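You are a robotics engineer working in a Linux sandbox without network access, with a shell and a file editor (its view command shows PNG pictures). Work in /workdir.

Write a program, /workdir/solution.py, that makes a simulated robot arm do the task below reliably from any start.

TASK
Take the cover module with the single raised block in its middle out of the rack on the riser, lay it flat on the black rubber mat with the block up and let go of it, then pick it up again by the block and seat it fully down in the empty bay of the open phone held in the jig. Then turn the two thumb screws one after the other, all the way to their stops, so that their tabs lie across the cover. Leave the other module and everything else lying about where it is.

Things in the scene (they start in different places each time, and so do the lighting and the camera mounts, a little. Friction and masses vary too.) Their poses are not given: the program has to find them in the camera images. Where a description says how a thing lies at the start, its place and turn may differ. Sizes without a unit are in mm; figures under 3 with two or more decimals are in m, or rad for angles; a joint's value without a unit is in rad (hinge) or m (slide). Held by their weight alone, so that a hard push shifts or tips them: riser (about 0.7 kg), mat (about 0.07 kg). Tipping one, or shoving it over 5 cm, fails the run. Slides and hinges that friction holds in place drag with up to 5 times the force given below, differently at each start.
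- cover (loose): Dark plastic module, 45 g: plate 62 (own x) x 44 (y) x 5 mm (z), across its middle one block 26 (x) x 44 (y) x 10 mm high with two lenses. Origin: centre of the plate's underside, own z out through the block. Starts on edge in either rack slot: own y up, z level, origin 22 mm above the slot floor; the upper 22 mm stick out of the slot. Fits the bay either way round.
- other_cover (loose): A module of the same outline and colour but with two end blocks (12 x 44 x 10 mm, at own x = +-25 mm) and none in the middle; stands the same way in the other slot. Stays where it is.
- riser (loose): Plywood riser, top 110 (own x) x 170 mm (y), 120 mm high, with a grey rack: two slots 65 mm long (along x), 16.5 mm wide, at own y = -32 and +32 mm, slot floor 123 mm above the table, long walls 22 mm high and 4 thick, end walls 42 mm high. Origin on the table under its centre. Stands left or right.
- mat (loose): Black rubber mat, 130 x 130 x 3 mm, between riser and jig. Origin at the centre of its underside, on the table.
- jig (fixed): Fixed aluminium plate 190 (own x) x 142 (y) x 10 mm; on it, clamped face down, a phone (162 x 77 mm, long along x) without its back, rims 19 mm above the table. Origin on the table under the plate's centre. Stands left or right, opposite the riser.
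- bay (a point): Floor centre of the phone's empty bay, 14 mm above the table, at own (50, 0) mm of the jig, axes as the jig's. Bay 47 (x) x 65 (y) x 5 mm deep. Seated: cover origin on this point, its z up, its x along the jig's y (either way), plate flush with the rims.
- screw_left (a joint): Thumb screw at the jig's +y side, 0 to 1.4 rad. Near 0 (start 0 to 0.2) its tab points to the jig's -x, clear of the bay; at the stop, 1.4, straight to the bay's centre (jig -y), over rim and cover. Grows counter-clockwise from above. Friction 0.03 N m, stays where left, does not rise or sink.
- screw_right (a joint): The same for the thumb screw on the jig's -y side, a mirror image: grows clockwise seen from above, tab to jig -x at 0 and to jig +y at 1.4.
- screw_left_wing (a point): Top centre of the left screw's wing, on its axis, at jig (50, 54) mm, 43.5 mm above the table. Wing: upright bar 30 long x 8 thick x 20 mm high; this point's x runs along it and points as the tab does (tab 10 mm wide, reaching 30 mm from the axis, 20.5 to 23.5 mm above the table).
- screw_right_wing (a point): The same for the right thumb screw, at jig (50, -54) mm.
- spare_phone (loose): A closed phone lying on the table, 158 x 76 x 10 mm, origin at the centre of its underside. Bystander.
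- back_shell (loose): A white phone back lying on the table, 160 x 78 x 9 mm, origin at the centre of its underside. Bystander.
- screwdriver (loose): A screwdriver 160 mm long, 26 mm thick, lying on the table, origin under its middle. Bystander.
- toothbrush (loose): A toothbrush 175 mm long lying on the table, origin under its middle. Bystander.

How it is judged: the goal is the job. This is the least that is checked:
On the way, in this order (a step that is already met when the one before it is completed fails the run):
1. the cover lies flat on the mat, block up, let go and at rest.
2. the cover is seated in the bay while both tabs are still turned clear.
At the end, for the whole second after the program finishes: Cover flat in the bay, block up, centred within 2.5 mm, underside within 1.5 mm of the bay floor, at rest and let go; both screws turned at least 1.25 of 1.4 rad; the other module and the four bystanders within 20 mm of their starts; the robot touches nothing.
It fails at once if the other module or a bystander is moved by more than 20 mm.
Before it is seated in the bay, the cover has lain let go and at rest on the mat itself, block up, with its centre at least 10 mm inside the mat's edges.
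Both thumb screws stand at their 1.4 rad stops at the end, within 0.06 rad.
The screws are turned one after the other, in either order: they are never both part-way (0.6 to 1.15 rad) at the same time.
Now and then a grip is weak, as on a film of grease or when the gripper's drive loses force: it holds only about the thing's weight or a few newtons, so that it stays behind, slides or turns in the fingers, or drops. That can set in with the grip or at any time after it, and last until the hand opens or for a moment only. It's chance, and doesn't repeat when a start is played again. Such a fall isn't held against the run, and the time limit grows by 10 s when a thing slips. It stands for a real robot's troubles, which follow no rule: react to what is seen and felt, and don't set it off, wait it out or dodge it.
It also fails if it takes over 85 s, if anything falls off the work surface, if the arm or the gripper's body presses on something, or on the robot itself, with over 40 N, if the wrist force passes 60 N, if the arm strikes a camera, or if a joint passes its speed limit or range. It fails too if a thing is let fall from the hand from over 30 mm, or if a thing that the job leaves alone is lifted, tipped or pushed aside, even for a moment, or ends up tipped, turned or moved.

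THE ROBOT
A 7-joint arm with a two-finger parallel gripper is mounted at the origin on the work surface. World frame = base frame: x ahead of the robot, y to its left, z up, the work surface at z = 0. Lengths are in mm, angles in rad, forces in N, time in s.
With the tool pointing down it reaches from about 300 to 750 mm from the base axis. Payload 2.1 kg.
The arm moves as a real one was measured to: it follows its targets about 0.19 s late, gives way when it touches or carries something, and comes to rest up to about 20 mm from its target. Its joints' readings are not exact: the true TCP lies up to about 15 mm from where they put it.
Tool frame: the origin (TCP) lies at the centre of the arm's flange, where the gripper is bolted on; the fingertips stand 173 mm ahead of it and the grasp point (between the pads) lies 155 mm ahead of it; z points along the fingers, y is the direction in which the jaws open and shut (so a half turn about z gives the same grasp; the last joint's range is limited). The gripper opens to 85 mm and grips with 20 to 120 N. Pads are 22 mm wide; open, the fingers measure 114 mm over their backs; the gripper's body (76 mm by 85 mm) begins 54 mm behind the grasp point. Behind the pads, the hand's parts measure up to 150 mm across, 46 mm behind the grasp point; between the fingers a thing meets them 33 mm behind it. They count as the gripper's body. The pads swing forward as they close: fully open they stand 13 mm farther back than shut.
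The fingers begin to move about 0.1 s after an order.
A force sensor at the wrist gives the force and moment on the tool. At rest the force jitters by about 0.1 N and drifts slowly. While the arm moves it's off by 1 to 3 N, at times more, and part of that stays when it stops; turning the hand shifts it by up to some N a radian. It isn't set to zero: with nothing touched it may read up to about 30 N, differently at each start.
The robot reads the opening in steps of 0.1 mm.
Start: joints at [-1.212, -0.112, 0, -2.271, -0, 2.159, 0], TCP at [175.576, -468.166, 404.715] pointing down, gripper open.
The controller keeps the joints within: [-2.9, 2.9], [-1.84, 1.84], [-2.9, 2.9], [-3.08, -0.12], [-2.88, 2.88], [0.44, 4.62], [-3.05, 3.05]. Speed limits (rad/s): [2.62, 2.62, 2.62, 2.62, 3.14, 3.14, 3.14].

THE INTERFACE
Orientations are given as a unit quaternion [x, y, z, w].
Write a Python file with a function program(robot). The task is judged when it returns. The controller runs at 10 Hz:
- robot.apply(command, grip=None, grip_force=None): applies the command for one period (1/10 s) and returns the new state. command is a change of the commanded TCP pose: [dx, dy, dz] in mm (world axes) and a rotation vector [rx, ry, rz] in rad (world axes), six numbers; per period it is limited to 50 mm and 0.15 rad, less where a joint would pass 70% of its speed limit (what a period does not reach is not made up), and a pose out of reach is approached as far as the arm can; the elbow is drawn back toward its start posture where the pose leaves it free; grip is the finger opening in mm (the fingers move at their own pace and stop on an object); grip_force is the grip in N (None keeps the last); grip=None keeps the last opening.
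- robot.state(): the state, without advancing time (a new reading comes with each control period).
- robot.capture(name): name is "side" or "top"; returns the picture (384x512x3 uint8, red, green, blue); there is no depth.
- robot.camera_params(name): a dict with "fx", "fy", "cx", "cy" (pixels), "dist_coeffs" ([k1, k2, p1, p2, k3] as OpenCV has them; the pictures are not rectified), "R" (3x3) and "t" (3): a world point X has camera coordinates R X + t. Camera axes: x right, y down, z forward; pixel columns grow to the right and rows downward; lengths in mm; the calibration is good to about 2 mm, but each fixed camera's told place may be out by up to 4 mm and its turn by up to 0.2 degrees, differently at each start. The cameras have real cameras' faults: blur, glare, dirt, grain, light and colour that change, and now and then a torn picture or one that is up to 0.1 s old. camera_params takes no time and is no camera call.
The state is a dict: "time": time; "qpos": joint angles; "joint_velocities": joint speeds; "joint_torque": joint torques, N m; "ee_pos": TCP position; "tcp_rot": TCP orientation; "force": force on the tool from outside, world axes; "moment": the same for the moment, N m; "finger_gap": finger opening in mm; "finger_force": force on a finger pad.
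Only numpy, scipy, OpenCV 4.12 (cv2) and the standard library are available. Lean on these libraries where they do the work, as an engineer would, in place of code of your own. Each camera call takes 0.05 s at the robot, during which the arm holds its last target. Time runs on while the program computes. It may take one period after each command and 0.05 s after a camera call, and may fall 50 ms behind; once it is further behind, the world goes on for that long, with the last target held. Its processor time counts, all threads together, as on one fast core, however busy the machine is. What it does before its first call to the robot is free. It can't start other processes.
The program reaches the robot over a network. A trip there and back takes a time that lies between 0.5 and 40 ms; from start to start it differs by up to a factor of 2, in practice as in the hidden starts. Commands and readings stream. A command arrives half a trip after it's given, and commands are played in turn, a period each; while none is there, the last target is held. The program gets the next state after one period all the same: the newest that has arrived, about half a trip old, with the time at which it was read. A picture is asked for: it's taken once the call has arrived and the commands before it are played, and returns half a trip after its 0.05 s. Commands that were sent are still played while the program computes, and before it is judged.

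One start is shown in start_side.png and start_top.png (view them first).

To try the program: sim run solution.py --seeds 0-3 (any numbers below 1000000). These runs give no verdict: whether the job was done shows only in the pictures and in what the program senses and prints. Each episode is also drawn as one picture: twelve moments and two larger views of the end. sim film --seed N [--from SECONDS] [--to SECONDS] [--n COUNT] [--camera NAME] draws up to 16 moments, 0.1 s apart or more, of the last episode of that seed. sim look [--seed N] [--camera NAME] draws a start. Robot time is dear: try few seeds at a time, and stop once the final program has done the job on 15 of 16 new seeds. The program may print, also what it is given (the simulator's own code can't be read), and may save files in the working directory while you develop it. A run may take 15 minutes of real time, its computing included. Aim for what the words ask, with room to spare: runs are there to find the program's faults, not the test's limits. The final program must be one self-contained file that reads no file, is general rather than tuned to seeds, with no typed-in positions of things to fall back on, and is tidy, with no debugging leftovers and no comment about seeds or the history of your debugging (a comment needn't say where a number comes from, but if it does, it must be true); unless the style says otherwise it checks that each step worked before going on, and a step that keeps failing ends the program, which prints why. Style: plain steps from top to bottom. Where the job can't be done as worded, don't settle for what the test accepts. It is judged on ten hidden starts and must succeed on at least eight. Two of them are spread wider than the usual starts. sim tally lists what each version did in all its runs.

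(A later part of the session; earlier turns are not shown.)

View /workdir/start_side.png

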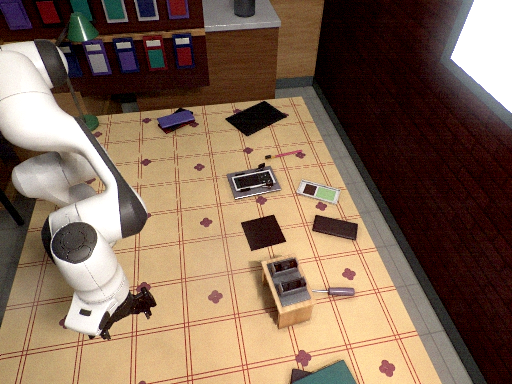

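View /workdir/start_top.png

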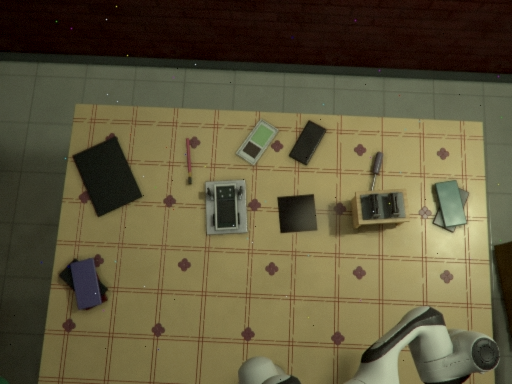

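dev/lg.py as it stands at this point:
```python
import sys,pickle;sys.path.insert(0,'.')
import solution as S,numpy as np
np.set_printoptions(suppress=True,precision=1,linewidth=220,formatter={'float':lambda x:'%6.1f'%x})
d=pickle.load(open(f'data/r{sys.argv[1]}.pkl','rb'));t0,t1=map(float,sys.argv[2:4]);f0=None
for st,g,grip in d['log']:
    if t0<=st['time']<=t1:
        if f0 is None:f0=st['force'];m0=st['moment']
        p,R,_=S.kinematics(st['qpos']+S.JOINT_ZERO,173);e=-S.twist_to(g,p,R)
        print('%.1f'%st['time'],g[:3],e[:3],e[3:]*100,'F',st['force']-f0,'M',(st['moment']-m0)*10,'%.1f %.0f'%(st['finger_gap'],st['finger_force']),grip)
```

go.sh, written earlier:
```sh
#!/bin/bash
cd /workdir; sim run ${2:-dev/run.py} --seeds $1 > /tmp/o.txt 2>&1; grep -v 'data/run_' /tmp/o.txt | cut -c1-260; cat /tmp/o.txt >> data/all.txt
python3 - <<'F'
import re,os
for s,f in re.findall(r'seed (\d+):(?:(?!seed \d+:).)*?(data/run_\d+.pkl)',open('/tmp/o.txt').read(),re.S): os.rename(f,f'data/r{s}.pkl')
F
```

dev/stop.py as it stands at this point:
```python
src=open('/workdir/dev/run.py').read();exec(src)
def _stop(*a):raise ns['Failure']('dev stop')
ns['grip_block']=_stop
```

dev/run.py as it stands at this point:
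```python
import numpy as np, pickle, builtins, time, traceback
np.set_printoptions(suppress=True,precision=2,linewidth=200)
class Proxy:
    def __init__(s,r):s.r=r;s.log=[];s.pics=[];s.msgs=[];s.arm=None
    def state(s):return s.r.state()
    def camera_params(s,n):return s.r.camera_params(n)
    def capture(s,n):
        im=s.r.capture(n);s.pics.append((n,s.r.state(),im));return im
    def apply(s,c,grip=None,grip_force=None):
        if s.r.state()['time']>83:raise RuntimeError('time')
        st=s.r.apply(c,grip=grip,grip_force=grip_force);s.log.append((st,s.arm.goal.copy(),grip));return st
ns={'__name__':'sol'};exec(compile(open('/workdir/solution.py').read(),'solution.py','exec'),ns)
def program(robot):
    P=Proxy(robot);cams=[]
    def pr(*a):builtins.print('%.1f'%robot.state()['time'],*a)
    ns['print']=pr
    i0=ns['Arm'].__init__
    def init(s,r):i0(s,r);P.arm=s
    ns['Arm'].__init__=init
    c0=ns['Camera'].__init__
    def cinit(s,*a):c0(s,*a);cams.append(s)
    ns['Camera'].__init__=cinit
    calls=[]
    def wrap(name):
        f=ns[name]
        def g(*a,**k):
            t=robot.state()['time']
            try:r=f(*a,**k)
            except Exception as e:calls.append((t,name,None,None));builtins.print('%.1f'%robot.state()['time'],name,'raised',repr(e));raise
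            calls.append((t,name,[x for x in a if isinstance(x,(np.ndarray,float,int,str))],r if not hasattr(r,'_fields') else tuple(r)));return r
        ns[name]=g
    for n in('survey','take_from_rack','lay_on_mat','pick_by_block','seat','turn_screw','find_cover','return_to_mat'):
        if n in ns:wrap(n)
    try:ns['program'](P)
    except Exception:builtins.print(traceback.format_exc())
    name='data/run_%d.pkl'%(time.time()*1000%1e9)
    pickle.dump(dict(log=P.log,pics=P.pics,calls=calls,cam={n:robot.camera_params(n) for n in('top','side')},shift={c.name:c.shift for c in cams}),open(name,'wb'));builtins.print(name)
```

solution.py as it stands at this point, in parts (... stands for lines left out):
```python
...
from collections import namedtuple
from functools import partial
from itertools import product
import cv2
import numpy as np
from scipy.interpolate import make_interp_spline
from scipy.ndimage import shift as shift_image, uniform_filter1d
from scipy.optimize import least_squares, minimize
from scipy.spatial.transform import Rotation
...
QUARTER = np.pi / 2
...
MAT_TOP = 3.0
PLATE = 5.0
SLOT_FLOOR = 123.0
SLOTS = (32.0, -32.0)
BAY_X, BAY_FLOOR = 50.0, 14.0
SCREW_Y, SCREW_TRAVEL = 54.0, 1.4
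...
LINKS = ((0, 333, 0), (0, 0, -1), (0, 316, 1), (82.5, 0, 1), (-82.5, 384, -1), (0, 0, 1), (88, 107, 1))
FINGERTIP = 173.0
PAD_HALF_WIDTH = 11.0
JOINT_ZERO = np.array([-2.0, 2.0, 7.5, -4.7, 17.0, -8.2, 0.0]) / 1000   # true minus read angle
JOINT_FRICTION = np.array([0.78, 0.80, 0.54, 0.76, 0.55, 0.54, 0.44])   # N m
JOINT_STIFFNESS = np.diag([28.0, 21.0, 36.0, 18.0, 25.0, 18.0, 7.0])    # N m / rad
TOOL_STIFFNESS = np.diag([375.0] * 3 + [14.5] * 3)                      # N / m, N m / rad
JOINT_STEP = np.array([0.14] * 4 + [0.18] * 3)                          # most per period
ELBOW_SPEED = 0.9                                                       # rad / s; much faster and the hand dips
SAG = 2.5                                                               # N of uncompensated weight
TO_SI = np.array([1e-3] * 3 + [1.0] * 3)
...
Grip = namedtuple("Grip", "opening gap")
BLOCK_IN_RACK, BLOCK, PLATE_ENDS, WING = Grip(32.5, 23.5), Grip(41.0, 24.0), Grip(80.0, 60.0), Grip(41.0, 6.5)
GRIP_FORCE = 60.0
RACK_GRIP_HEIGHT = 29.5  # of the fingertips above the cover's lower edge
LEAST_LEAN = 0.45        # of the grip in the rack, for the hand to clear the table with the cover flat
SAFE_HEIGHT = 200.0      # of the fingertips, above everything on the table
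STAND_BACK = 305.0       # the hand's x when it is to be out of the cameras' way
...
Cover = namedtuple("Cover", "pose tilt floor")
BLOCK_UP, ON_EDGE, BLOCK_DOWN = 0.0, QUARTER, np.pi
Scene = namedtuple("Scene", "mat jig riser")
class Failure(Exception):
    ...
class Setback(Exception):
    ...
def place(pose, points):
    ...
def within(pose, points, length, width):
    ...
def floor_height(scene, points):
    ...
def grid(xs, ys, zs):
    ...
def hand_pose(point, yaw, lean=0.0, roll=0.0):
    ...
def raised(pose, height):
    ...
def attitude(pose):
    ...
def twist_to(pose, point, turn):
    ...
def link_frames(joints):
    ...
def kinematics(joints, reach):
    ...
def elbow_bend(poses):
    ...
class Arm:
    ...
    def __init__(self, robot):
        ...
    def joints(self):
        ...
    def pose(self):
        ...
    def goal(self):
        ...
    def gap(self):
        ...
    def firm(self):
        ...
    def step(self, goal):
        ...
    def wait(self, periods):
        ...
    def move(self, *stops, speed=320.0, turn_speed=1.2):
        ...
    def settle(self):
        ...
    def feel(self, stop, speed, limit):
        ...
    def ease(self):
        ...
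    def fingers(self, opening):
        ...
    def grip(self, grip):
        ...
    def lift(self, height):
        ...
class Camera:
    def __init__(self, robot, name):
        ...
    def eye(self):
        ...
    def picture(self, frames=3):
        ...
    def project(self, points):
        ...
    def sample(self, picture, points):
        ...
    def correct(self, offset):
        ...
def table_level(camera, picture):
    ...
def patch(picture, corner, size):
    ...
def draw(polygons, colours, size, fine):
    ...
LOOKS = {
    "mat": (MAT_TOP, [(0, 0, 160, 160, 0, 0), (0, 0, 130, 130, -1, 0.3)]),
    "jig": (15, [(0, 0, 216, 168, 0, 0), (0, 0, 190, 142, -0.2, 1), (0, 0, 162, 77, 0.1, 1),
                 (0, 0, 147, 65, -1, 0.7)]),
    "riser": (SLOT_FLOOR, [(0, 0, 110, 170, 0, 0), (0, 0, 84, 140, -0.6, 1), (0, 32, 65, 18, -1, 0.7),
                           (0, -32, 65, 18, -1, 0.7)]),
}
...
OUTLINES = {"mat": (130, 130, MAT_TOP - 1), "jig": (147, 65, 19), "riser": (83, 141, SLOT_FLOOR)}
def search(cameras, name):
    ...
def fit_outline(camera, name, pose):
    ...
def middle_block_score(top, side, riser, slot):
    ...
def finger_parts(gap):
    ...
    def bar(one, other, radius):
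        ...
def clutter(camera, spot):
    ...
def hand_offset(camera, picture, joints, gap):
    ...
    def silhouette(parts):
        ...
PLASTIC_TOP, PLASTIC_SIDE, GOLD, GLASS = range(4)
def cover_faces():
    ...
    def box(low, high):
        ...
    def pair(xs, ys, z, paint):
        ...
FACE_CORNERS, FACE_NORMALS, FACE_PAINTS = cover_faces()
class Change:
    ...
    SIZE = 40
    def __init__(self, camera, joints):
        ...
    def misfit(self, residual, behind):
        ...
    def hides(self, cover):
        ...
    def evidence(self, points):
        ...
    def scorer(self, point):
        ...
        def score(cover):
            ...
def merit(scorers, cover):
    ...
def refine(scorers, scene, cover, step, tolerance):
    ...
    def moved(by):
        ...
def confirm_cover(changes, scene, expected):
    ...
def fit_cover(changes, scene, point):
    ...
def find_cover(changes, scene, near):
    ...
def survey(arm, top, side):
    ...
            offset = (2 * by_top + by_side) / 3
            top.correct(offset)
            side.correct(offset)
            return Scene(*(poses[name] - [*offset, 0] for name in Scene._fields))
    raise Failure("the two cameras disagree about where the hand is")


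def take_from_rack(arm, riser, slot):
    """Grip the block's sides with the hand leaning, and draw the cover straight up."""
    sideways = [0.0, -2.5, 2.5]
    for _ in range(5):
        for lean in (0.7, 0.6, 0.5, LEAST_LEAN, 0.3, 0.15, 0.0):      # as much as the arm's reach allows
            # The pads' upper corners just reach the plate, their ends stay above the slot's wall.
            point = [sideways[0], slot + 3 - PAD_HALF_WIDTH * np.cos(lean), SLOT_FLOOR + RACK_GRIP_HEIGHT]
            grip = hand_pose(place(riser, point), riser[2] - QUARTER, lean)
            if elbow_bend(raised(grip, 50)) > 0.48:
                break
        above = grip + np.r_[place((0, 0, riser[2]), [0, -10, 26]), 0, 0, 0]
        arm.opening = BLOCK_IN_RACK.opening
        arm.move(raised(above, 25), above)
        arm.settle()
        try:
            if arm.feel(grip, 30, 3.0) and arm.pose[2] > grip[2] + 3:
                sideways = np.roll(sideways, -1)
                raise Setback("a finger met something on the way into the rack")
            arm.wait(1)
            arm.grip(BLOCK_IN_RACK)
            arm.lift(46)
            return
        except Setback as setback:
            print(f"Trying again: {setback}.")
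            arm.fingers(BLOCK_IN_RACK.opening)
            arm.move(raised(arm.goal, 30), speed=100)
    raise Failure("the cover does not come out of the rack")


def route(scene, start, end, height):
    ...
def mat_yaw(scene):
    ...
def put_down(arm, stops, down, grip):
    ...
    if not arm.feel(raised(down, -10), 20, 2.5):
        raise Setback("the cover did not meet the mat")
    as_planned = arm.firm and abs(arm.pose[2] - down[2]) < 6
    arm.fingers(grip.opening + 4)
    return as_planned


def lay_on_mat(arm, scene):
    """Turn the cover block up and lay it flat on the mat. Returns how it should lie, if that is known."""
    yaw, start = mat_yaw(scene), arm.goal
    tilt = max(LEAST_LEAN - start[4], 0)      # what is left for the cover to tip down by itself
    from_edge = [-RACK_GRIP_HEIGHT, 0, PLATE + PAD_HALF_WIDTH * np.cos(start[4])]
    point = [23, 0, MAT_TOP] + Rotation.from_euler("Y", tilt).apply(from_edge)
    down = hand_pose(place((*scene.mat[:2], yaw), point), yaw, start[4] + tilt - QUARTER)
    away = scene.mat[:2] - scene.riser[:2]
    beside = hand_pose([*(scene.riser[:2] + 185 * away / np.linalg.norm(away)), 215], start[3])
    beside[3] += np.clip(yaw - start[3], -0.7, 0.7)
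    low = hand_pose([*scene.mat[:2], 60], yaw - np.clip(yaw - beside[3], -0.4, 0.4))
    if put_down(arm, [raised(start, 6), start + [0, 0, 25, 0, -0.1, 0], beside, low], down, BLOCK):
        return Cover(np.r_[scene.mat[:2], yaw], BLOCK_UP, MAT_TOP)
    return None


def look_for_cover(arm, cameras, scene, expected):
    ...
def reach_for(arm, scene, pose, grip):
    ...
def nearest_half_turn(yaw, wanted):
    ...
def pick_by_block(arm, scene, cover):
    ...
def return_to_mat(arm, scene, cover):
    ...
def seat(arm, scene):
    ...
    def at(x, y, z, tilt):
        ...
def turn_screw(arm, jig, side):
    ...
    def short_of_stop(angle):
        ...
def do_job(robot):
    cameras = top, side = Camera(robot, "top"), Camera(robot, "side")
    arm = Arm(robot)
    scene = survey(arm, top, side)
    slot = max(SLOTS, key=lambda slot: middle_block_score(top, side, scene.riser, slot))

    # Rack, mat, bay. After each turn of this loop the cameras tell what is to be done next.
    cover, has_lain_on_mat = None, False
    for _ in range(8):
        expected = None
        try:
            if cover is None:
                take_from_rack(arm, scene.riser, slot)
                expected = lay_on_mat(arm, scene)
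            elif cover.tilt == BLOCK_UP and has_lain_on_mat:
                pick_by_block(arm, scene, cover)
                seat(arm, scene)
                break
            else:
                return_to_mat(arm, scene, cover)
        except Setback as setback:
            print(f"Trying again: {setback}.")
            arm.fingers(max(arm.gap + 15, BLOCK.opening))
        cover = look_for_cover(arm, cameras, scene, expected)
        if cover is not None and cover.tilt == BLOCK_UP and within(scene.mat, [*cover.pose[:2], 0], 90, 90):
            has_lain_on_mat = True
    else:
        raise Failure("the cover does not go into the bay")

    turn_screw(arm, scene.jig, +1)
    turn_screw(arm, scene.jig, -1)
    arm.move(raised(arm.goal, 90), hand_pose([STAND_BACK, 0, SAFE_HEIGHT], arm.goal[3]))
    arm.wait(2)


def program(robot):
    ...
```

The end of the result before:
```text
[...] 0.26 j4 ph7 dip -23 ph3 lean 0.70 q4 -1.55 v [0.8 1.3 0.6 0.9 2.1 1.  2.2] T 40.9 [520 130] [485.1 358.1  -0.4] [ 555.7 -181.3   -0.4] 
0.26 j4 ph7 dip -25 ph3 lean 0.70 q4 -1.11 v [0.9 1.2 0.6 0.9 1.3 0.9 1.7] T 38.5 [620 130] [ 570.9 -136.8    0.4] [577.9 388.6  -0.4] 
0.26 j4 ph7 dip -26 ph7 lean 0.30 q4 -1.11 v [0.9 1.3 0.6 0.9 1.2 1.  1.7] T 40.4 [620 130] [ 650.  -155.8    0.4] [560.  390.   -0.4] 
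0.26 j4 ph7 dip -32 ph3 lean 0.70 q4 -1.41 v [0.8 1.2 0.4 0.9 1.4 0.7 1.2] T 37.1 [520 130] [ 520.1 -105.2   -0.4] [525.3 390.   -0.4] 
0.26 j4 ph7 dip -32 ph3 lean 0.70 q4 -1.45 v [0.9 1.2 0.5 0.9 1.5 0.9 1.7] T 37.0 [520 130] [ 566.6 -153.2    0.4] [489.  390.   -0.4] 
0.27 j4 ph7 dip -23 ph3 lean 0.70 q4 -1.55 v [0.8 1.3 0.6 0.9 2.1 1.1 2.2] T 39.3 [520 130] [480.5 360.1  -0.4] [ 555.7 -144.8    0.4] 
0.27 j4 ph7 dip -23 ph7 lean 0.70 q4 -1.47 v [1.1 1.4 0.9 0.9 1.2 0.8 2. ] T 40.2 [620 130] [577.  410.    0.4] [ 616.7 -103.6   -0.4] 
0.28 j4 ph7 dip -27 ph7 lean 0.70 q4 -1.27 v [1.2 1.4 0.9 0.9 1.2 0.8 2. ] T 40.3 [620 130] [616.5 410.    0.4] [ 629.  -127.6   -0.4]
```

```bash
cd /workdir && dev/go.sh 106; python3 dev/lg.py 106 7.2 17.5 | cut -c1-150 | awk 'NR%2'; cat > dev/lean0.py <<'F'
src=open('/workdir/dev/run.py').read().replace("open('/workdir/solution.py').read()","open('/workdir/solution.py').read().replace('> 0.48:','> 9:')")
exec(src)
_s=ns['seat']
def seat(*a):raise ns['Failure']('cut')
ns['seat']=seat
F
dev/go.sh 23 dev/lean0.py; sim tally | tail -3
```

```text
seed 106: ran (51.69 s, 1.16 s of it while the program computed)
  peaks (forces smoothed over 0.04 s; joint_speed as a share of its limit): {'wrist_N': 13.56, 'joint_speed': 0.53}
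  printed:
    24.5 Gripping again: the grip went weak.
    50.4 Done: the cover is seated and both screws are at their stops.
seed 106 drawn, picture: /workdir/pics/film_62_106.png
1 run
7.3 [ 564.5 -301.0  209.3] [ -17.0   30.7    5.9] [  -8.5   -0.2   -0.8] F [   0.0    0.0    0.0] M [   0.0    0.0    0.0] 32.5 0 32.5
7.5 [ 573.7 -327.8  207.3] [ -14.8   26.0    5.1] [  -7.2    0.1   -0.5] F [   2.6   -0.9    0.3] M [  -0.8    0.1   -0.0] 32.5 0 32.5
7.7 [ 581.2 -349.4  205.7] [ -12.0   22.3    4.1] [  -6.0    0.2   -0.3] F [   1.0   -0.6    1.3] M [  -1.5    0.0   -0.1] 32.5 0 32.5
7.9 [ 586.9 -366.3  204.5] [  -9.8   17.7    3.3] [  -4.8    0.4   -0.1] F [   0.4   -1.1    0.6] M [  -2.2    0.1   -0.1] 32.5 0 32.5
8.1 [ 590.4 -376.3  193.8] [  -6.9   10.6   10.9] [  -3.2    0.3    0.2] F [   1.0   -0.6    1.1] M [  -2.3    0.1   -0.1] 32.5 0 32.5
8.3 [ 591.7 -380.2  183.5] [  -4.5    2.7    9.3] [  -2.1    0.3    0.3] F [  -0.0   -0.4    0.2] M [  -2.9    0.4   -0.0] 32.5 0 32.5
8.5 [ 591.7 -380.2  178.5] [  -1.0    0.1    2.2] [  -0.7   -0.0    0.1] F [   0.8   -0.6    0.1] M [  -3.3   -0.2   -0.3] 32.5 0 32.5
8.7 [ 591.8 -379.2  175.9] [   0.3   -1.2    3.2] [  -0.5    0.0    0.1] F [   0.6   -0.7    0.4] M [  -2.6    0.4    0.1] 32.5 0 32.5
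8.9 [ 591.8 -377.2  170.7] [   1.5   -3.9    5.4] [  -0.7   -0.4   -0.0] F [   0.7   -0.5    0.7] M [  -2.8    0.2   -0.0] 32.5 0 32.5
9.1 [ 591.8 -375.2  165.5] [   1.3   -4.5    3.1] [  -0.4   -0.3   -0.1] F [   0.7   -1.2    0.5] M [  -2.8    0.4   -0.0] 32.5 0 32.5
9.3 [ 591.9 -373.2  160.3] [   2.1   -4.7    3.2] [  -0.5   -0.3    0.0] F [   0.4   -0.5    0.5] M [  -2.7    0.3   -0.1] 32.5 0 32.5
9.5 [ 591.9 -371.2  155.1] [   2.1   -4.7    3.6] [  -0.4   -0.4   -0.0] F [   0.6   -0.4    0.9] M [  -2.8    0.3   -0.0] 32.5 0 32.5
9.7 [ 591.9 -370.2  152.5] [   1.9   -3.7    1.0] [  -0.4   -0.3    0.1] F [   0.6   -0.8   -0.2] M [  -2.8    0.7    0.0] 32.5 0 32.5
9.9 [ 591.9 -370.2  152.5] [   1.5   -2.2   -0.5] [  -0.2   -0.1   -0.1] F [   0.8   -0.9    0.2] M [  -2.9    0.4   -0.0] 32.5 0 32.5
10.1 [ 591.9 -370.2  152.5] [   1.3   -2.0   -0.3] [  -0.3   -0.2   -0.1] F [   0.9   -0.9    0.5] M [  -2.9    0.2   -0.2] 32.5 0 32.5
10.3 [ 591.9 -370.2  152.5] [   0.7   -2.4    0.3] [  -0.4   -0.2   -0.2] F [   0.5   -0.9    0.7] M [  -3.8    0.1   -0.3] 23.9 59 0.0
10.5 [ 591.9 -370.2  153.5] [   0.0   -2.0   -1.0] [  -0.3   -0.0   -0.1] F [   0.4   -1.9    0.8] M [  -5.5   -0.3   -0.5] 23.9 59 0.0
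10.7 [ 591.9 -370.2  158.5] [  -0.1   -2.0   -5.5] [  -0.3    0.1   -0.1] F [   0.7   -1.6   -0.4] M [  -5.7    0.4   -0.1] 23.9 59 0.0
10.9 [ 591.9 -370.2  168.5] [   0.6   -1.9  -10.6] [  -0.3    0.0   -0.0] F [   1.0   -2.8   -0.2] M [  -5.6    0.3   -0.2] 23.9 59 0.0
11.1 [ 591.9 -370.2  180.5] [   0.8   -1.7  -12.6] [  -0.2    0.0   -0.0] F [  -0.0   -1.9   -0.1] M [  -5.2    0.5   -0.1] 23.9 59 0.0
11.3 [ 591.9 -370.2  192.5] [   0.8   -0.7  -12.0] [   0.0   -0.0    0.0] F [   1.5    0.0   -0.2] M [  -3.3    0.4    0.0] 23.9 59 0.0
11.5 [ 591.9 -370.2  199.7] [   0.8    0.3   -6.9] [   0.0    0.0    0.1] F [   0.5   -0.2    0.0] M [  -3.2    0.5    0.0] 23.9 59 0.0
11.7 [ 591.9 -370.2  207.7] [  -0.1   -1.8   -9.3] [   1.8    0.2   -0.1] F [   0.6   -0.4   -0.0] M [  -3.4    0.4   -0.0] 23.9 59 0.0
11.9 [ 590.9 -364.4  217.4] [   2.3   -9.0  -12.2] [   4.3   -0.0   -0.6] F [  -0.3   -1.5   -1.0] M [  -3.3    0.2   -0.1] 23.9 59 0.0
12.1 [ 588.3 -349.2  222.4] [   8.1  -19.2   -7.0] [   5.5   -0.6   -0.8] F [  -0.0   -2.0   -0.4] M [  -2.7    0.2   -0.1] 23.9 59 0.0
12.3 [ 584.0 -324.3  221.0] [  13.3  -28.1    0.4] [   5.4   -0.8   -0.4] F [   0.4   -1.3    0.0] M [  -1.7    0.1    0.0] 23.9 59 0.0
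12.5 [ 578.7 -293.5  219.4] [  16.8  -33.4    1.6] [   6.3    0.3   -2.0] F [   0.1   -2.4    0.1] M [  -1.2   -0.0    0.1] 23.9 59 0.0
12.7 [ 572.3 -255.9  217.3] [  19.8  -38.2    1.1] [   8.0    0.7   -2.5] F [   0.6   -2.8    0.1] M [  -0.2   -0.2    0.1] 23.9 59 0.0
12.9 [ 565.7 -215.9  200.3] [  19.2  -39.8   15.2] [   6.4    1.0   -2.1] F [   0.4   -0.2    1.1] M [   0.8   -0.1    0.1] 23.9 59 0.0
13.1 [ 559.7 -177.9  163.3] [  16.4  -34.0   36.6] [   3.2    0.7   -1.2] F [   1.3   -0.1    0.8] M [   2.1   -0.0    0.1] 23.9 59 0.0
13.3 [ 554.7 -143.5  111.7] [  10.9  -28.6   50.0] [   0.5    0.1   -0.5] F [   1.8   -0.4    0.5] M [   2.7   -0.2    0.2] 23.9 59 0.0
13.5 [ 551.2 -119.1   75.0] [   3.1  -23.5   36.8] [   5.0    0.8   -0.3] F [  -0.9   -1.5   -0.4] M [   2.7    0.3    0.1] 23.9 59 0.0
13.7 [ 549.6 -107.8   58.4] [  -0.6  -14.9   14.2] [  12.4    2.0   -0.2] F [  -0.7   -0.6   -2.3] M [   3.8   -0.1    0.2] 23.9 59 0.0
13.9 [ 549.5 -106.5   56.8] [  -3.7   -5.2    2.6] [  17.8    2.5    0.0] F [   1.2   -1.3   -2.9] M [   5.6    0.2    0.2] 23.9 59 0.0
14.1 [ 549.4 -105.3   55.1] [  -6.3    2.6    4.1] [  20.7    1.8    0.5] F [   0.5   -0.7   -0.3] M [   8.3    0.3    0.3] 23.9 59 0.0
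14.3 [ 549.3 -104.0   53.5] [ -10.2    1.8    3.4] [  21.9    3.4   -0.6] F [   0.6   -1.4   -1.9] M [  10.4    0.1    0.5] 23.9 59 0.0
14.5 [ 549.3 -103.0   47.6] [  -8.7    1.1    6.3] [  16.7    2.5   -0.8] F [   0.5   -0.3   -2.1] M [  12.2    0.3    0.4] 23.9 59 0.0
14.7 [ 549.2 -102.7   42.3] [  -7.5    3.8    3.8] [   8.9    1.4   -0.4] F [  -0.7   -0.5   -1.5] M [  13.7    0.5    0.4] 23.9 59 0.0
14.9 [ 549.2 -102.7   39.9] [  -4.0    5.3   -2.2] [   3.6    0.5    0.2] F [  -0.5   -0.6   -2.0] M [  14.9    0.7    0.4] 23.9 59 0.0
15.1 [ 549.2 -102.7   39.9] [  -1.2    1.7   -0.3] [   2.3    0.1   -0.1] F [   0.4   -1.5   -1.9] M [  13.7    0.6    0.6] 23.9 59 0.0
15.3 [ 549.2 -102.7   39.9] [   0.5    1.4    1.9] [   1.2   -0.2    0.3] F [   0.5   -0.9   -2.0] M [  13.9    0.7    0.6] 23.9 59 0.0
15.5 [ 549.2 -102.7   39.9] [  -0.3    1.7    0.7] [   1.0   -0.1    0.1] F [   0.3   -1.1   -2.5] M [  14.1    0.7    0.6] 23.9 59 0.0
15.7 [ 549.2 -102.7   38.0] [  -0.1    0.8    3.4] [   0.4   -0.3   -0.0] F [   0.5   -1.3   -2.1] M [  13.8    0.6    0.6] 23.9 59 0.0
15.9 [ 549.2 -102.7   34.3] [   0.2    0.9    4.8] [   0.5   -0.2    0.3] F [   0.3   -0.9   -2.0] M [  14.0    0.6    0.6] 23.9 59 0.0
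16.1 [ 549.2 -102.7   30.5] [  -0.8    0.4    4.6] [   0.4    0.1   -0.0] F [   0.8   -1.0   -2.2] M [  14.0    0.7    0.5] 23.9 59 0.0
16.3 [ 549.2 -102.7   26.7] [  -0.3    0.9    4.7] [   0.4    0.0    0.1] F [   0.3   -1.0   -2.1] M [  13.9    0.6    0.6] 23.9 59 0.0
16.5 [ 549.2 -102.7   23.0] [  -0.4    0.6    4.5] [   0.3    0.0    0.0] F [   0.2   -1.2   -2.1] M [  14.0    0.7    0.6] 23.9 59 0.0
16.7 [ 549.2 -102.7   19.2] [  -0.4    0.4    4.3] [   0.3    0.0    0.0] F [   0.1   -0.9   -2.1] M [  14.0    0.7    0.6] 23.9 59 0.0
16.9 [ 549.2 -102.7   15.4] [  -0.2    0.6    4.4] [   0.3    0.0    0.0] F [   0.1   -1.0   -1.9] M [  14.1    0.7    0.6] 23.9 59 0.0
17.1 [ 549.2 -102.7   11.7] [  -0.2    0.5    5.6] [   0.0   -0.0    0.0] F [  -0.5   -0.5    0.2] M [   9.5    1.5   -1.5] 23.9 59 0.0
17.3 [ 549.0 -102.1   17.3] [   0.2    0.4   -0.2] [  -0.1   -0.1    0.1] F [   0.4   -0.5   -1.2] M [  13.0    0.6    0.7] 37.1 0 45.0
17.5 [ 549.0 -102.1   17.3] [   0.7    0.4    0.1] [   0.1   -0.2    0.0] F [   0.2   -0.6   -1.5] M [  12.9    0.6    0.6] 45.0 0 45.0
seed 23: ran (25.25 s, 1.52 s of it while the program computed)
  peaks (forces smoothed over 0.04 s; joint_speed as a share of its limit): {'wrist_N': 11.92, 'joint_speed': 0.71}
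  printed:
    23.9 seat raised Failure('cut')
    23.9 Stopped: cut.
seed 23 drawn, picture: /workdir/pics/film_63_23.png
1 run
version 16, dev/run.py: 1 runs, on seeds 106; peak wrist force 14 N, highest fall 0 mm, largest shift of a thing to be left alone 0 mm
version 17, dev/lean0.py: 1 runs, on seeds 23; peak wrist force 12 N, highest fall 2 mm, largest shift of a thing to be left alone 1 mm
The program as it stands hasn't run.
```

```bash
cd /workdir && python3 - <<'F'
s=open('solution.py').read()
def rep(a,b):
    global s
    assert s.count(a)==1,(a,s.count(a))
    s=s.replace(a,b)
rep('''def take_from_rack(arm, riser, slot):
    """Grip the block's sides with the hand leaning, and draw the cover straight up."""
    sideways = [0.0, -2.5, 2.5]
    for _ in range(5):
''','''def take_from_rack(arm, riser, slots):
    """Grip the block's sides with the hand leaning, and draw the cover straight up.

    The likelier slot comes first. The open fingers do not fit between the other module's blocks.
    """
    aims = list(product(slots, (0.0, -2.5, 2.5)))
    for _ in range(7):
        slot, sideways = aims[0]
''')
rep("point = [sideways[0], slot","point = [sideways, slot")
rep("sideways = np.roll(sideways, -1)","aims.append(aims.pop(0))")
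rep("slot = max(SLOTS, key=lambda slot: middle_block_score(top, side, scene.riser, slot))","slots = sorted(SLOTS, key=partial(middle_block_score, top, side, scene.riser), reverse=True)")
rep("take_from_rack(arm, scene.riser, slot)","take_from_rack(arm, scene.riser, slots)")
open('solution.py','w').write(s)
F
cat > dev/wrong.py <<'F'
src=open('/workdir/dev/run.py').read().replace("open('/workdir/solution.py').read()","open('/workdir/solution.py').read().replace('reverse=True','reverse=False')")
exec(src)
def lay(*a):raise ns['Failure']('cut')
ns['lay_on_mat']=lay
F
dev/go.sh 24 dev/wrong.py; sim tally | tail -2; sed -n '/^# -* seeing a loose/,$p' solution.py
```

```text
seed 24: ran (20.24 s, 0.82 s of it while the program computed)
  peaks (forces smoothed over 0.04 s; joint_speed as a share of its limit): {'wrist_N': 4.43, 'joint_speed': 0.57}
  printed:
    8.3 Trying again: a finger met something on the way into the rack.
    11.1 Trying again: a finger met something on the way into the rack.
    13.8 Trying again: a finger met something on the way into the rack.
    18.9 lay_on_mat raised Failure('cut')
    18.9 Stopped: cut.
seed 24 drawn, picture: /workdir/pics/film_64_24.png
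1 run
version 18, dev/wrong.py: 1 runs, on seeds 24; peak wrist force 4 N, highest fall 0 mm, largest shift of a thing to be left alone 1 mm
The program as it stands hasn't run.
# ---------------------------------------------------------------- seeing a loose cover

PLASTIC_TOP, PLASTIC_SIDE, GOLD, GLASS = range(4)


def cover_faces():
    """Corners, normal and paint of a cover's faces: plate, contacts, block, lenses."""
    def box(low, high):
        corners = np.array(list(product(*zip(low, high))), float)
        return [(corners[corners[:, k] == bound[k]], sign * np.eye(3)[k], PLASTIC_SIDE)
                for k in range(3) for sign, bound in ((-1, low), (1, high))]

    def pair(xs, ys, z, paint):
        return [(grid(side * np.array(xs), side * np.array(ys), [z]).reshape(4, 3), [0, 0, 1], paint)
                for side in (-1, 1)]

    faces = (box((-22, -31, -7.5), (22, 31, -2.5)) + pair([-9, 9], [17.5, 27.5], -2.5, GOLD)
             + box((-22, -13, -2.5), (22, 13, 7.5)) + pair([4, 18], [-7, 7], 7.5, GLASS))
    return [np.array(column) for column in zip(*faces)]


FACE_CORNERS, FACE_NORMALS, FACE_PAINTS = cover_faces()


class Change:
    """A camera's present picture beside its first one."""
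    SIZE = 40

    def __init__(self, camera, joints):
        self.camera, self.seen = camera, camera.picture()
        self.table = table_level(camera, self.seen)
        ratio = ((self.seen + 8) / (camera.first + 8))[::2, ::2]
        light = cv2.medianBlur((100 * ratio).clip(0, 255).astype(np.uint8), 27).astype(np.float32) / 100
        self.behind = (camera.first + 8) * cv2.resize(light, self.seen.shape[1::-1]) - 8
        self.valid = np.ones(self.seen.shape[:2], np.float32)
        for posture in (joints, camera.first_joints):      # blank out the arm, now and then
            spine = np.vstack([link_frames(posture)[:, :3, 3], kinematics(posture, FINGERTIP - 50)[0]])
            for part in np.stack([spine[:-1], spine[1:]], axis=1):
                width = 180 * camera.focal[0] / np.linalg.norm(part[1] - camera.eye)
                cv2.polylines(self.valid, [camera.project(part).astype(np.int32)], False, 0, int(width))

    def misfit(self, residual, behind):
        """Per pixel, how badly a residual is explained by grain or by shadows that come and go."""
        level = behind.mean(-1)
        most = np.clip(3 * level / self.table - 1, 0, 1)
        gain = np.clip((residual * behind).sum(-1) / ((behind ** 2).sum(-1) + 1), -0.45, most)
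        return np.log1p(((residual - 0.9 * gain[..., None] * behind) ** 2).mean(-1) / (5 + 0.04 * level) ** 2)

    def hides(self, cover):
        """Whether the arm is in front of some of a cover."""
        corners = place(cover.pose, grid([-22, 22], [-31, 31], [cover.floor]))
        return self.camera.sample(self.valid, corners).min() < 1

    def evidence(self, points):
        """How much has changed in a cover-sized spot around each of the points."""
        changed = self.misfit(self.seen - self.behind, self.behind)
        changed = np.clip(changed - 0.7, 0, 1) * self.valid * (self.seen.mean(2) < self.table)
        return self.camera.sample(cv2.GaussianBlur(changed, (0, 0), 4.5), points)

    def scorer(self, point):
        """A function that tells how much of the change around a point a given cover explains."""
        corner = np.rint(self.camera.project(point) - self.SIZE / 2)
        seen, behind = (patch(p, corner, self.SIZE).reshape(-1, 3) for p in (self.seen, self.behind))
        valid = patch(self.valid, corner, self.SIZE).ravel()
        dark = behind.mean(1) < 0.45 * self.table
        if dark.mean() > 0.3:                              # the sheen on the mat changes as a whole
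            behind = behind + np.outer(dark, np.median((seen - behind)[dark], axis=0))
        without = self.misfit(seen - behind, behind) @ valid

        def score(cover):
            turn = Rotation.from_euler("ZY", [cover.pose[2], cover.tilt]).as_matrix()
            middle = np.array([*cover.pose[:2], cover.floor + (22 if cover.tilt == ON_EDGE else 7.5)])
            view = (self.camera.eye - middle) @ turn
            shown = np.flatnonzero(FACE_NORMALS @ view > 0)[::1 if view[2] > 0 else -1]
            outlines = self.camera.project(FACE_CORNERS[shown] @ turn.T + middle) - corner
            on_top = (FACE_PAINTS == PLASTIC_SIDE) & (FACE_NORMALS @ turn[2] > 0.5)
            paints = np.where(on_top, PLASTIC_TOP, FACE_PAINTS)[shown]
            shares = draw(outlines, np.eye(4)[paints], self.SIZE, 4).reshape(-1, 4)
            uncovered = behind * (1 - shares.sum(1, keepdims=True))
            weighted = shares.T * valid
            colours = np.linalg.solve(weighted @ shares + 0.1 * np.eye(4), weighted @ (seen - uncovered))
            colours[:GOLD] = colours[:GOLD].clip(0, 0.8 * self.table)
            return without - self.misfit(seen - uncovered - shares @ colours, behind) @ valid

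        return score


def merit(scorers, cover):
    """How well a cover explains both views. With the block up, two more paints are free to fit."""
    return sum(score(cover) for score in scorers) - (20 if cover.tilt == BLOCK_UP else 0)


def refine(scorers, scene, cover, step, tolerance):
    """Shift and turn a cover until it best explains both views."""
    def moved(by):
        pose = cover.pose + by * [1, 1, 1 / 30]
        return Cover(pose, cover.tilt, float(floor_height(scene, [*pose[:2], 0])))

    options = {"initial_simplex": step * np.eye(4, 3, -1), "xatol": tolerance, "fatol": np.inf}
    return moved(minimize(lambda by: -merit(scorers, moved(by)), np.zeros(3),
                          method="Nelder-Mead", options=options).x)


def confirm_cover(changes, scene, expected):
    """The cover if it is seen close to where it is expected, or None."""
    scorers = [change.scorer([*expected.pose[:2], expected.floor + 10]) for change in changes]
    cover = refine(scorers, scene, expected, 2, 0.3)
    close = np.linalg.norm((cover.pose - expected.pose) * [1, 1, 30]) < 7
    return cover if close and merit(scorers, cover) > 15 else None


def fit_cover(changes, scene, point):
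    """The resting cover that best explains the change around a point, and each view's score."""
    scorers = [change.scorer(point) for change in changes]
    rate, floor = partial(merit, scorers), float(floor_height(scene, point))
    fits = []
    for tilt, first_yaw in ((BLOCK_UP, 0), (BLOCK_DOWN, 0), (ON_EDGE, 0), (ON_EDGE, -np.pi)):
        poses = [*point[:2], first_yaw] + grid([-9, 0, 9], [-9, 0, 9], np.arange(8) * np.pi / 8).reshape(-1, 3)
        starts = sorted((Cover(pose, tilt, floor) for pose in poses), key=rate)[-2:]
        starts = [refine(scorers, scene, start, 5, 2) for start in starts]
        fits.append(max(starts, key=rate))
    cover = max((refine(scorers, scene, fit, 3, 0.3) for fit in sorted(fits, key=rate)[-3:]), key=rate)
    return cover, [score(cover) for score in scorers]


def find_cover(changes, scene, near):
    """The cover where it lies off the riser, or None. Places close to `near` are tried first."""
    points = grid(np.arange(220, 780, 4.0), np.arange(-560, 560, 4.0), [10.0])
    points[..., 2] += floor_height(scene, points)
    by_top, by_side = (change.evidence(points) for change in changes)
    evidence = (by_top + 0.1) * (by_side + 0.1) * ~within(scene.riser, points, 130, 190)
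    evidence /= 1 + np.sum((points[..., :2] - near) ** 2, axis=-1) / 150 ** 2
    for _ in range(3):
        point = points.reshape(-1, 3)[evidence.argmax()]
        cover, scores = fit_cover(changes, scene, point)
        if sum(scores) > (100 if min(scores) > 20 else 200):
            return cover
        evidence[np.linalg.norm(points - point, axis=-1) < 45] = 0
    return None


# ---------------------------------------------------------------- the steps

def survey(arm, top, side):
    """Find the mat, the jig and the riser, and line both cameras up with the arm."""
    rough = {name: search((top, side), name) for name in Scene._fields}
    poses = {name: fit_outline(top, name, rough[name]) for name in rough}
    between = [fit_outline(side, name, rough[name]) - poses[name] for name in ("mat", "jig")]
    side.correct(np.mean(between, axis=0)[:2])

    # Show the fingers to both cameras against bare table. The wide swing keeps the elbow up.
    spots = grid(np.arange(420, 600, 30), np.arange(0, 161, 40), [240]).reshape(-1, 3)
    spots = sorted(spots, key=lambda spot: clutter(top, spot) + clutter(side, spot))
    arm.opening = BLOCK.opening
    swing = [hand_pose([560, -200, 250], -QUARTER)]
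    for spot in spots[:9:4]:
        arm.move(*swing, hand_pose(spot, -QUARTER, -0.8), speed=400)
        swing = []
        arm.settle()
        arm.wait(2)
        sights = []
        for camera in (side, top):
            before, picture = arm.joints, camera.picture()
            arm.state = arm.robot.state()
            sights.append((camera, picture, (before + arm.joints) / 2, arm.gap))
        (by_side, side_misfit), (by_top, top_misfit) = (hand_offset(*sight) for sight in sights)
        if np.linalg.norm(by_side - by_top) < 4.5 and max(side_misfit, top_misfit) < 0.4:
            offset = (2 * by_top + by_side) / 3
            top.correct(offset)
            side.correct(offset)
            return Scene(*(poses[name] - [*offset, 0] for name in Scene._fields))
    raise Failure("the two cameras disagree about where the hand is")


def take_from_rack(arm, riser, slots):
    """Grip the block's sides with the hand leaning, and draw the cover straight up.

    The likelier slot comes first. The open fingers do not fit between the other module's blocks.
    """
    aims = list(product(slots, (0.0, -2.5, 2.5)))
    for _ in range(7):
        slot, sideways = aims[0]
        for lean in (0.7, 0.6, 0.5, LEAST_LEAN, 0.3, 0.15, 0.0):      # as much as the arm's reach allows
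            # The pads' upper corners just reach the plate, their ends stay above the slot's wall.
            point = [sideways, slot + 3 - PAD_HALF_WIDTH * np.cos(lean), SLOT_FLOOR + RACK_GRIP_HEIGHT]
            grip = hand_pose(place(riser, point), riser[2] - QUARTER, lean)
            if elbow_bend(raised(grip, 50)) > 0.48:
                break
        above = grip + np.r_[place((0, 0, riser[2]), [0, -10, 26]), 0, 0, 0]
        arm.opening = BLOCK_IN_RACK.opening
        arm.move(raised(above, 25), above)
        arm.settle()
        try:
            if arm.feel(grip, 30, 3.0) and arm.pose[2] > grip[2] + 3:
                aims.append(aims.pop(0))
                raise Setback("a finger met something on the way into the rack")
            arm.wait(1)
            arm.grip(BLOCK_IN_RACK)
            arm.lift(46)
            return
        except Setback as setback:
            print(f"Trying again: {setback}.")
            arm.fingers(BLOCK_IN_RACK.opening)
            arm.move(raised(arm.goal, 30), speed=100)
    raise Failure("the cover does not come out of the rack")


def route(scene, start, end, height):
    """Stops that lead from above one pose to above another, at a height or else over the riser."""
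    if within(scene.riser, np.linspace(start[:3], end[:3], 20), 110 + 150, 170 + 150).any():
        height = SAFE_HEIGHT
    return [raised(pose, max(height - pose[2], 0)) for pose in (start, end)]


def mat_yaw(scene):
    """The hand's yaw at the mat for which a negative lean takes it away from the riser."""
    mat = scene.mat
    return np.arctan2(mat[1], mat[0]) + np.sign(scene.riser[1] - mat[1]) * 1.3


def put_down(arm, stops, down, grip):
    """Carry the cover through the stops, lower it until it rests, and let go.

    Returns whether it was still held firmly and met the mat at the expected height.
    """
    arm.move(*stops, raised(down, 34), raised(down, 22))
    arm.settle()
    if not arm.feel(raised(down, -10), 20, 2.5):
        raise Setback("the cover did not meet the mat")
    as_planned = arm.firm and abs(arm.pose[2] - down[2]) < 6
    arm.fingers(grip.opening + 4)
    return as_planned


def lay_on_mat(arm, scene):
    """Turn the cover block up and lay it flat on the mat. Returns how it should lie, if that is known."""
    yaw, start = mat_yaw(scene), arm.goal
    tilt = max(LEAST_LEAN - start[4], 0)      # what is left for the cover to tip down by itself
    from_edge = [-RACK_GRIP_HEIGHT, 0, PLATE + PAD_HALF_WIDTH * np.cos(start[4])]
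    point = [23, 0, MAT_TOP] + Rotation.from_euler("Y", tilt).apply(from_edge)
    down = hand_pose(place((*scene.mat[:2], yaw), point), yaw, start[4] + tilt - QUARTER)
    away = scene.mat[:2] - scene.riser[:2]
    beside = hand_pose([*(scene.riser[:2] + 185 * away / np.linalg.norm(away)), 215], start[3])
    beside[3] += np.clip(yaw - start[3], -0.7, 0.7)
    low = hand_pose([*scene.mat[:2], 60], yaw - np.clip(yaw - beside[3], -0.4, 0.4))
    if put_down(arm, [raised(start, 6), start + [0, 0, 25, 0, -0.1, 0], beside, low], down, BLOCK):
        return Cover(np.r_[scene.mat[:2], yaw], BLOCK_UP, MAT_TOP)
    return None


def look_for_cover(arm, cameras, scene, expected):
    """Take the open hand out of the cameras' way and find the cover. None: it is back in the rack."""
    here, cover = arm.goal, None
    near_y = np.clip(here[1] + 90, -200, 200)
    for y in (near_y, -np.copysign(250, near_y)):
        back = hand_pose([STAND_BACK, y, SAFE_HEIGHT], here[3])
        arm.move(*route(scene, raised(arm.goal, 20), back, 65), speed=400)
        arm.wait(2)
        changes = [Change(camera, arm.joints) for camera in cameras]
        if expected and (confirmed := confirm_cover(changes, scene, expected)):
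            return confirmed
        cover = find_cover(changes, scene, here[:2]) or cover
        if cover and not any(change.hides(cover) for change in changes):
            break
    if not cover and not within(scene.riser, here[:3], 110 + 60, 170 + 60):
        raise Failure("the cover is nowhere to be seen")
    return cover


def reach_for(arm, scene, pose, grip):
    """Come down over a loose cover with open fingers."""
    arm.opening = grip.opening
    arm.move(*route(scene, arm.goal, pose, 85)[1:], raised(pose, 24), speed=400)
    arm.settle()


def nearest_half_turn(yaw, wanted):
    return yaw + np.pi * np.round((wanted - yaw) / np.pi)


def pick_by_block(arm, scene, cover):
    """Grip the block from above, with the fingertips on the plate, and lift it."""
    pose = hand_pose([*cover.pose[:2], cover.floor + PLATE - 1], nearest_half_turn(cover.pose[2], arm.goal[3] / 3))
    reach_for(arm, scene, pose, BLOCK)
    for tries_left in (2, 1, 0):
        arm.feel(raised(pose, -4), 25, 3.0)
        if arm.pose[2] > pose[2] + 8:
            raise Setback("a finger landed on the block")
        arm.goals = [raised(arm.goal, 1.5)] * 3      # the pads swing forward as they shut
        try:
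            arm.grip(BLOCK)
            arm.lift(16)
            return
        except Setback as setback:
            if not tries_left or arm.gap < BLOCK.gap - 3:
                raise
            print(f"Gripping again: {setback}.")
            arm.fingers(BLOCK.opening)
            arm.move(raised(pose, 6))
            arm.wait(2)


def return_to_mat(arm, scene, cover):
    """Bring a dropped cover to the mat. Unless its block is up, hold its ends and roll it over."""
    if cover.tilt == BLOCK_UP:
        grip = BLOCK
        pick_by_block(arm, scene, cover)
        down = hand_pose([*scene.mat[:2], MAT_TOP + PLATE], arm.goal[3])
    else:
        grip, yaw = PLATE_ENDS, nearest_half_turn(cover.pose[2], 0)
        if cover.tilt == ON_EDGE:
            sense, resting_height = np.cos(yaw - cover.pose[2]), 13
            pose = hand_pose(place(cover.pose, [-5, 0, cover.floor + 20]), yaw)
        else:
            free_side = cover.pose[:2] - scene.riser[:2] + [120, 0]
            sense, resting_height = np.sign(free_side @ [np.cos(yaw), np.sin(yaw)]), 26
            pose = hand_pose([*cover.pose[:2], cover.floor + 6], yaw, 0.4 * sense)
        reach_for(arm, scene, pose, grip)
        if arm.feel(pose, 30, 3.0) and arm.pose[2] > pose[2] + 5:
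            raise Setback("a finger met something beside the cover")
        arm.grip(grip)
        arm.lift(16)
        facing = mat_yaw(scene)
        down = hand_pose(place((*scene.mat[:2], facing), [14, 0, MAT_TOP + resting_height]),
                         facing if sense > 0 else facing - np.pi * np.sign(facing), -sense)
    put_down(arm, route(scene, arm.goal, hand_pose(down[:3], down[3]), 85), down, grip)


def seat(arm, scene):
    """Dip one corner of the cover into the bay, slide it into the bay's corner, level it, let go."""
    jig = scene.jig
    seated = hand_pose(place(jig, [BAY_X, 0, BAY_FLOOR + PLATE]), jig[2])

    def at(x, y, z, tilt):
        return seated + np.r_[place((0, 0, jig[2]), [x, y, z]), 0, 0.09 * tilt, 0.07 * tilt]

    arm.move(*route(scene, arm.goal, at(-3, 4, 0, 1), 72), at(-3, 4, 19, 1))
    arm.settle()
    if not arm.feel(at(-3, 4, -2, 1), 16, 2.5):
        raise Setback("the cover did not meet the phone")
    arm.move(at(-2, 3, 1, 1), at(11, -10, 1, 1), speed=20)
    arm.move(at(8, -7, -3, 0), turn_speed=0.2)
    arm.wait(1)

    # Back off the two walls by the bay's play, just clear of the floor, and press down.
    arm.ease()
    centred = arm.goal + np.r_[place((0, 0, jig[2]), [-2.5, 1.8, 2]), 0, 0, 0]
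    arm.move(centred)
    arm.wait(2)
    arm.move(np.r_[centred[:2], seated[2] - 6, centred[3:]])

    # With the block let go, the fingertips rest on the plate: it must be flush with the rims.
    arm.fingers(BLOCK.opening)
    arm.wait(2)
    proud = arm.pose[2] + 1 - seated[2]      # the opened pads stand 1 mm back
    arm.ease()
    if not -2.5 < proud < 1.7:
        raise Setback(f"the plate is {proud:.1f} mm off the rims' height")


def turn_screw(arm, jig, side):
    """Grip a wing and turn it until the wrist feels the stop. side is +1 for left, -1 for right."""
    stop = hand_pose(place(jig, [BAY_X, side * SCREW_Y, 28]), jig[2] + side * QUARTER)

    def short_of_stop(angle):
        return stop - [0, 0, 0, side * angle, 0, 0]

    left = SCREW_TRAVEL - 0.1
    for _ in range(4):
        start = short_of_stop(left)
        arm.move(np.r_[arm.goal[:2], 64, arm.goal[3:]], raised(start, 32), raised(start, 22))
        arm.settle()
        try:
            if arm.feel(start, 45, 4.0) and arm.pose[2] > start[2] + 5:
                raise Setback("a finger landed on the wing")
            arm.grip(WING)
            torques = []
            for angle in np.r_[left - 0.05:0.2:-0.09, 0.16, 0.12, 0.09:-0.22:-0.025]:
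                arm.ease()                    # the screw's axis guides the hand
                arm.step(np.r_[arm.goal[:3], short_of_stop(angle)[3:]])
                left = side * (stop[3] - arm.pose[3])
                torques.append(-side * arm.state["moment"][2])
                at_stop = left < 0.06 and torques[-1] - min(torques[-4:]) > 0.45    # a jump, not drift
                if at_stop or arm.gap > WING.gap + 3:
                    break
            arm.goals = [np.r_[arm.goal[:3], short_of_stop(left)[3:]]] * 3
            if not (at_stop and arm.firm and arm.gap < WING.gap + 1):
                left = max(left, 0) + 0.15
                raise Setback("the screw is not felt at its stop")
            arm.fingers(WING.opening)
            return
        except Setback as setback:
            print(f"Trying again: {setback}.")
            arm.fingers(WING.opening)
    raise Failure("a screw does not turn to its stop")


def do_job(robot):
    cameras = top, side = Camera(robot, "top"), Camera(robot, "side")
    arm = Arm(robot)
    scene = survey(arm, top, side)
    slots = sorted(SLOTS, key=partial(middle_block_score, top, side, scene.riser), reverse=True)

    # Rack, mat, bay. After each turn of this loop the cameras tell what is to be done next.
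    cover, has_lain_on_mat = None, False
    for _ in range(8):
        expected = None
        try:
            if cover is None:
                take_from_rack(arm, scene.riser, slots)
                expected = lay_on_mat(arm, scene)
            elif cover.tilt == BLOCK_UP and has_lain_on_mat:
                pick_by_block(arm, scene, cover)
                seat(arm, scene)
                break
            else:
                return_to_mat(arm, scene, cover)
        except Setback as setback:
            print(f"Trying again: {setback}.")
            arm.fingers(max(arm.gap + 15, BLOCK.opening))
        cover = look_for_cover(arm, cameras, scene, expected)
        if cover is not None and cover.tilt == BLOCK_UP and within(scene.mat, [*cover.pose[:2], 0], 90, 90):
            has_lain_on_mat = True
    else:
        raise Failure("the cover does not go into the bay")

    turn_screw(arm, scene.jig, +1)
    turn_screw(arm, scene.jig, -1)
    arm.move(raised(arm.goal, 90), hand_pose([STAND_BACK, 0, SAFE_HEIGHT], arm.goal[3]))
    arm.wait(2)


def program(robot):
    try:
        do_job(robot)
        print("Done: the cover is seated and both screws are at their stops.")
    except Failure as failure:
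        print(f"Stopped: {failure}.")
```

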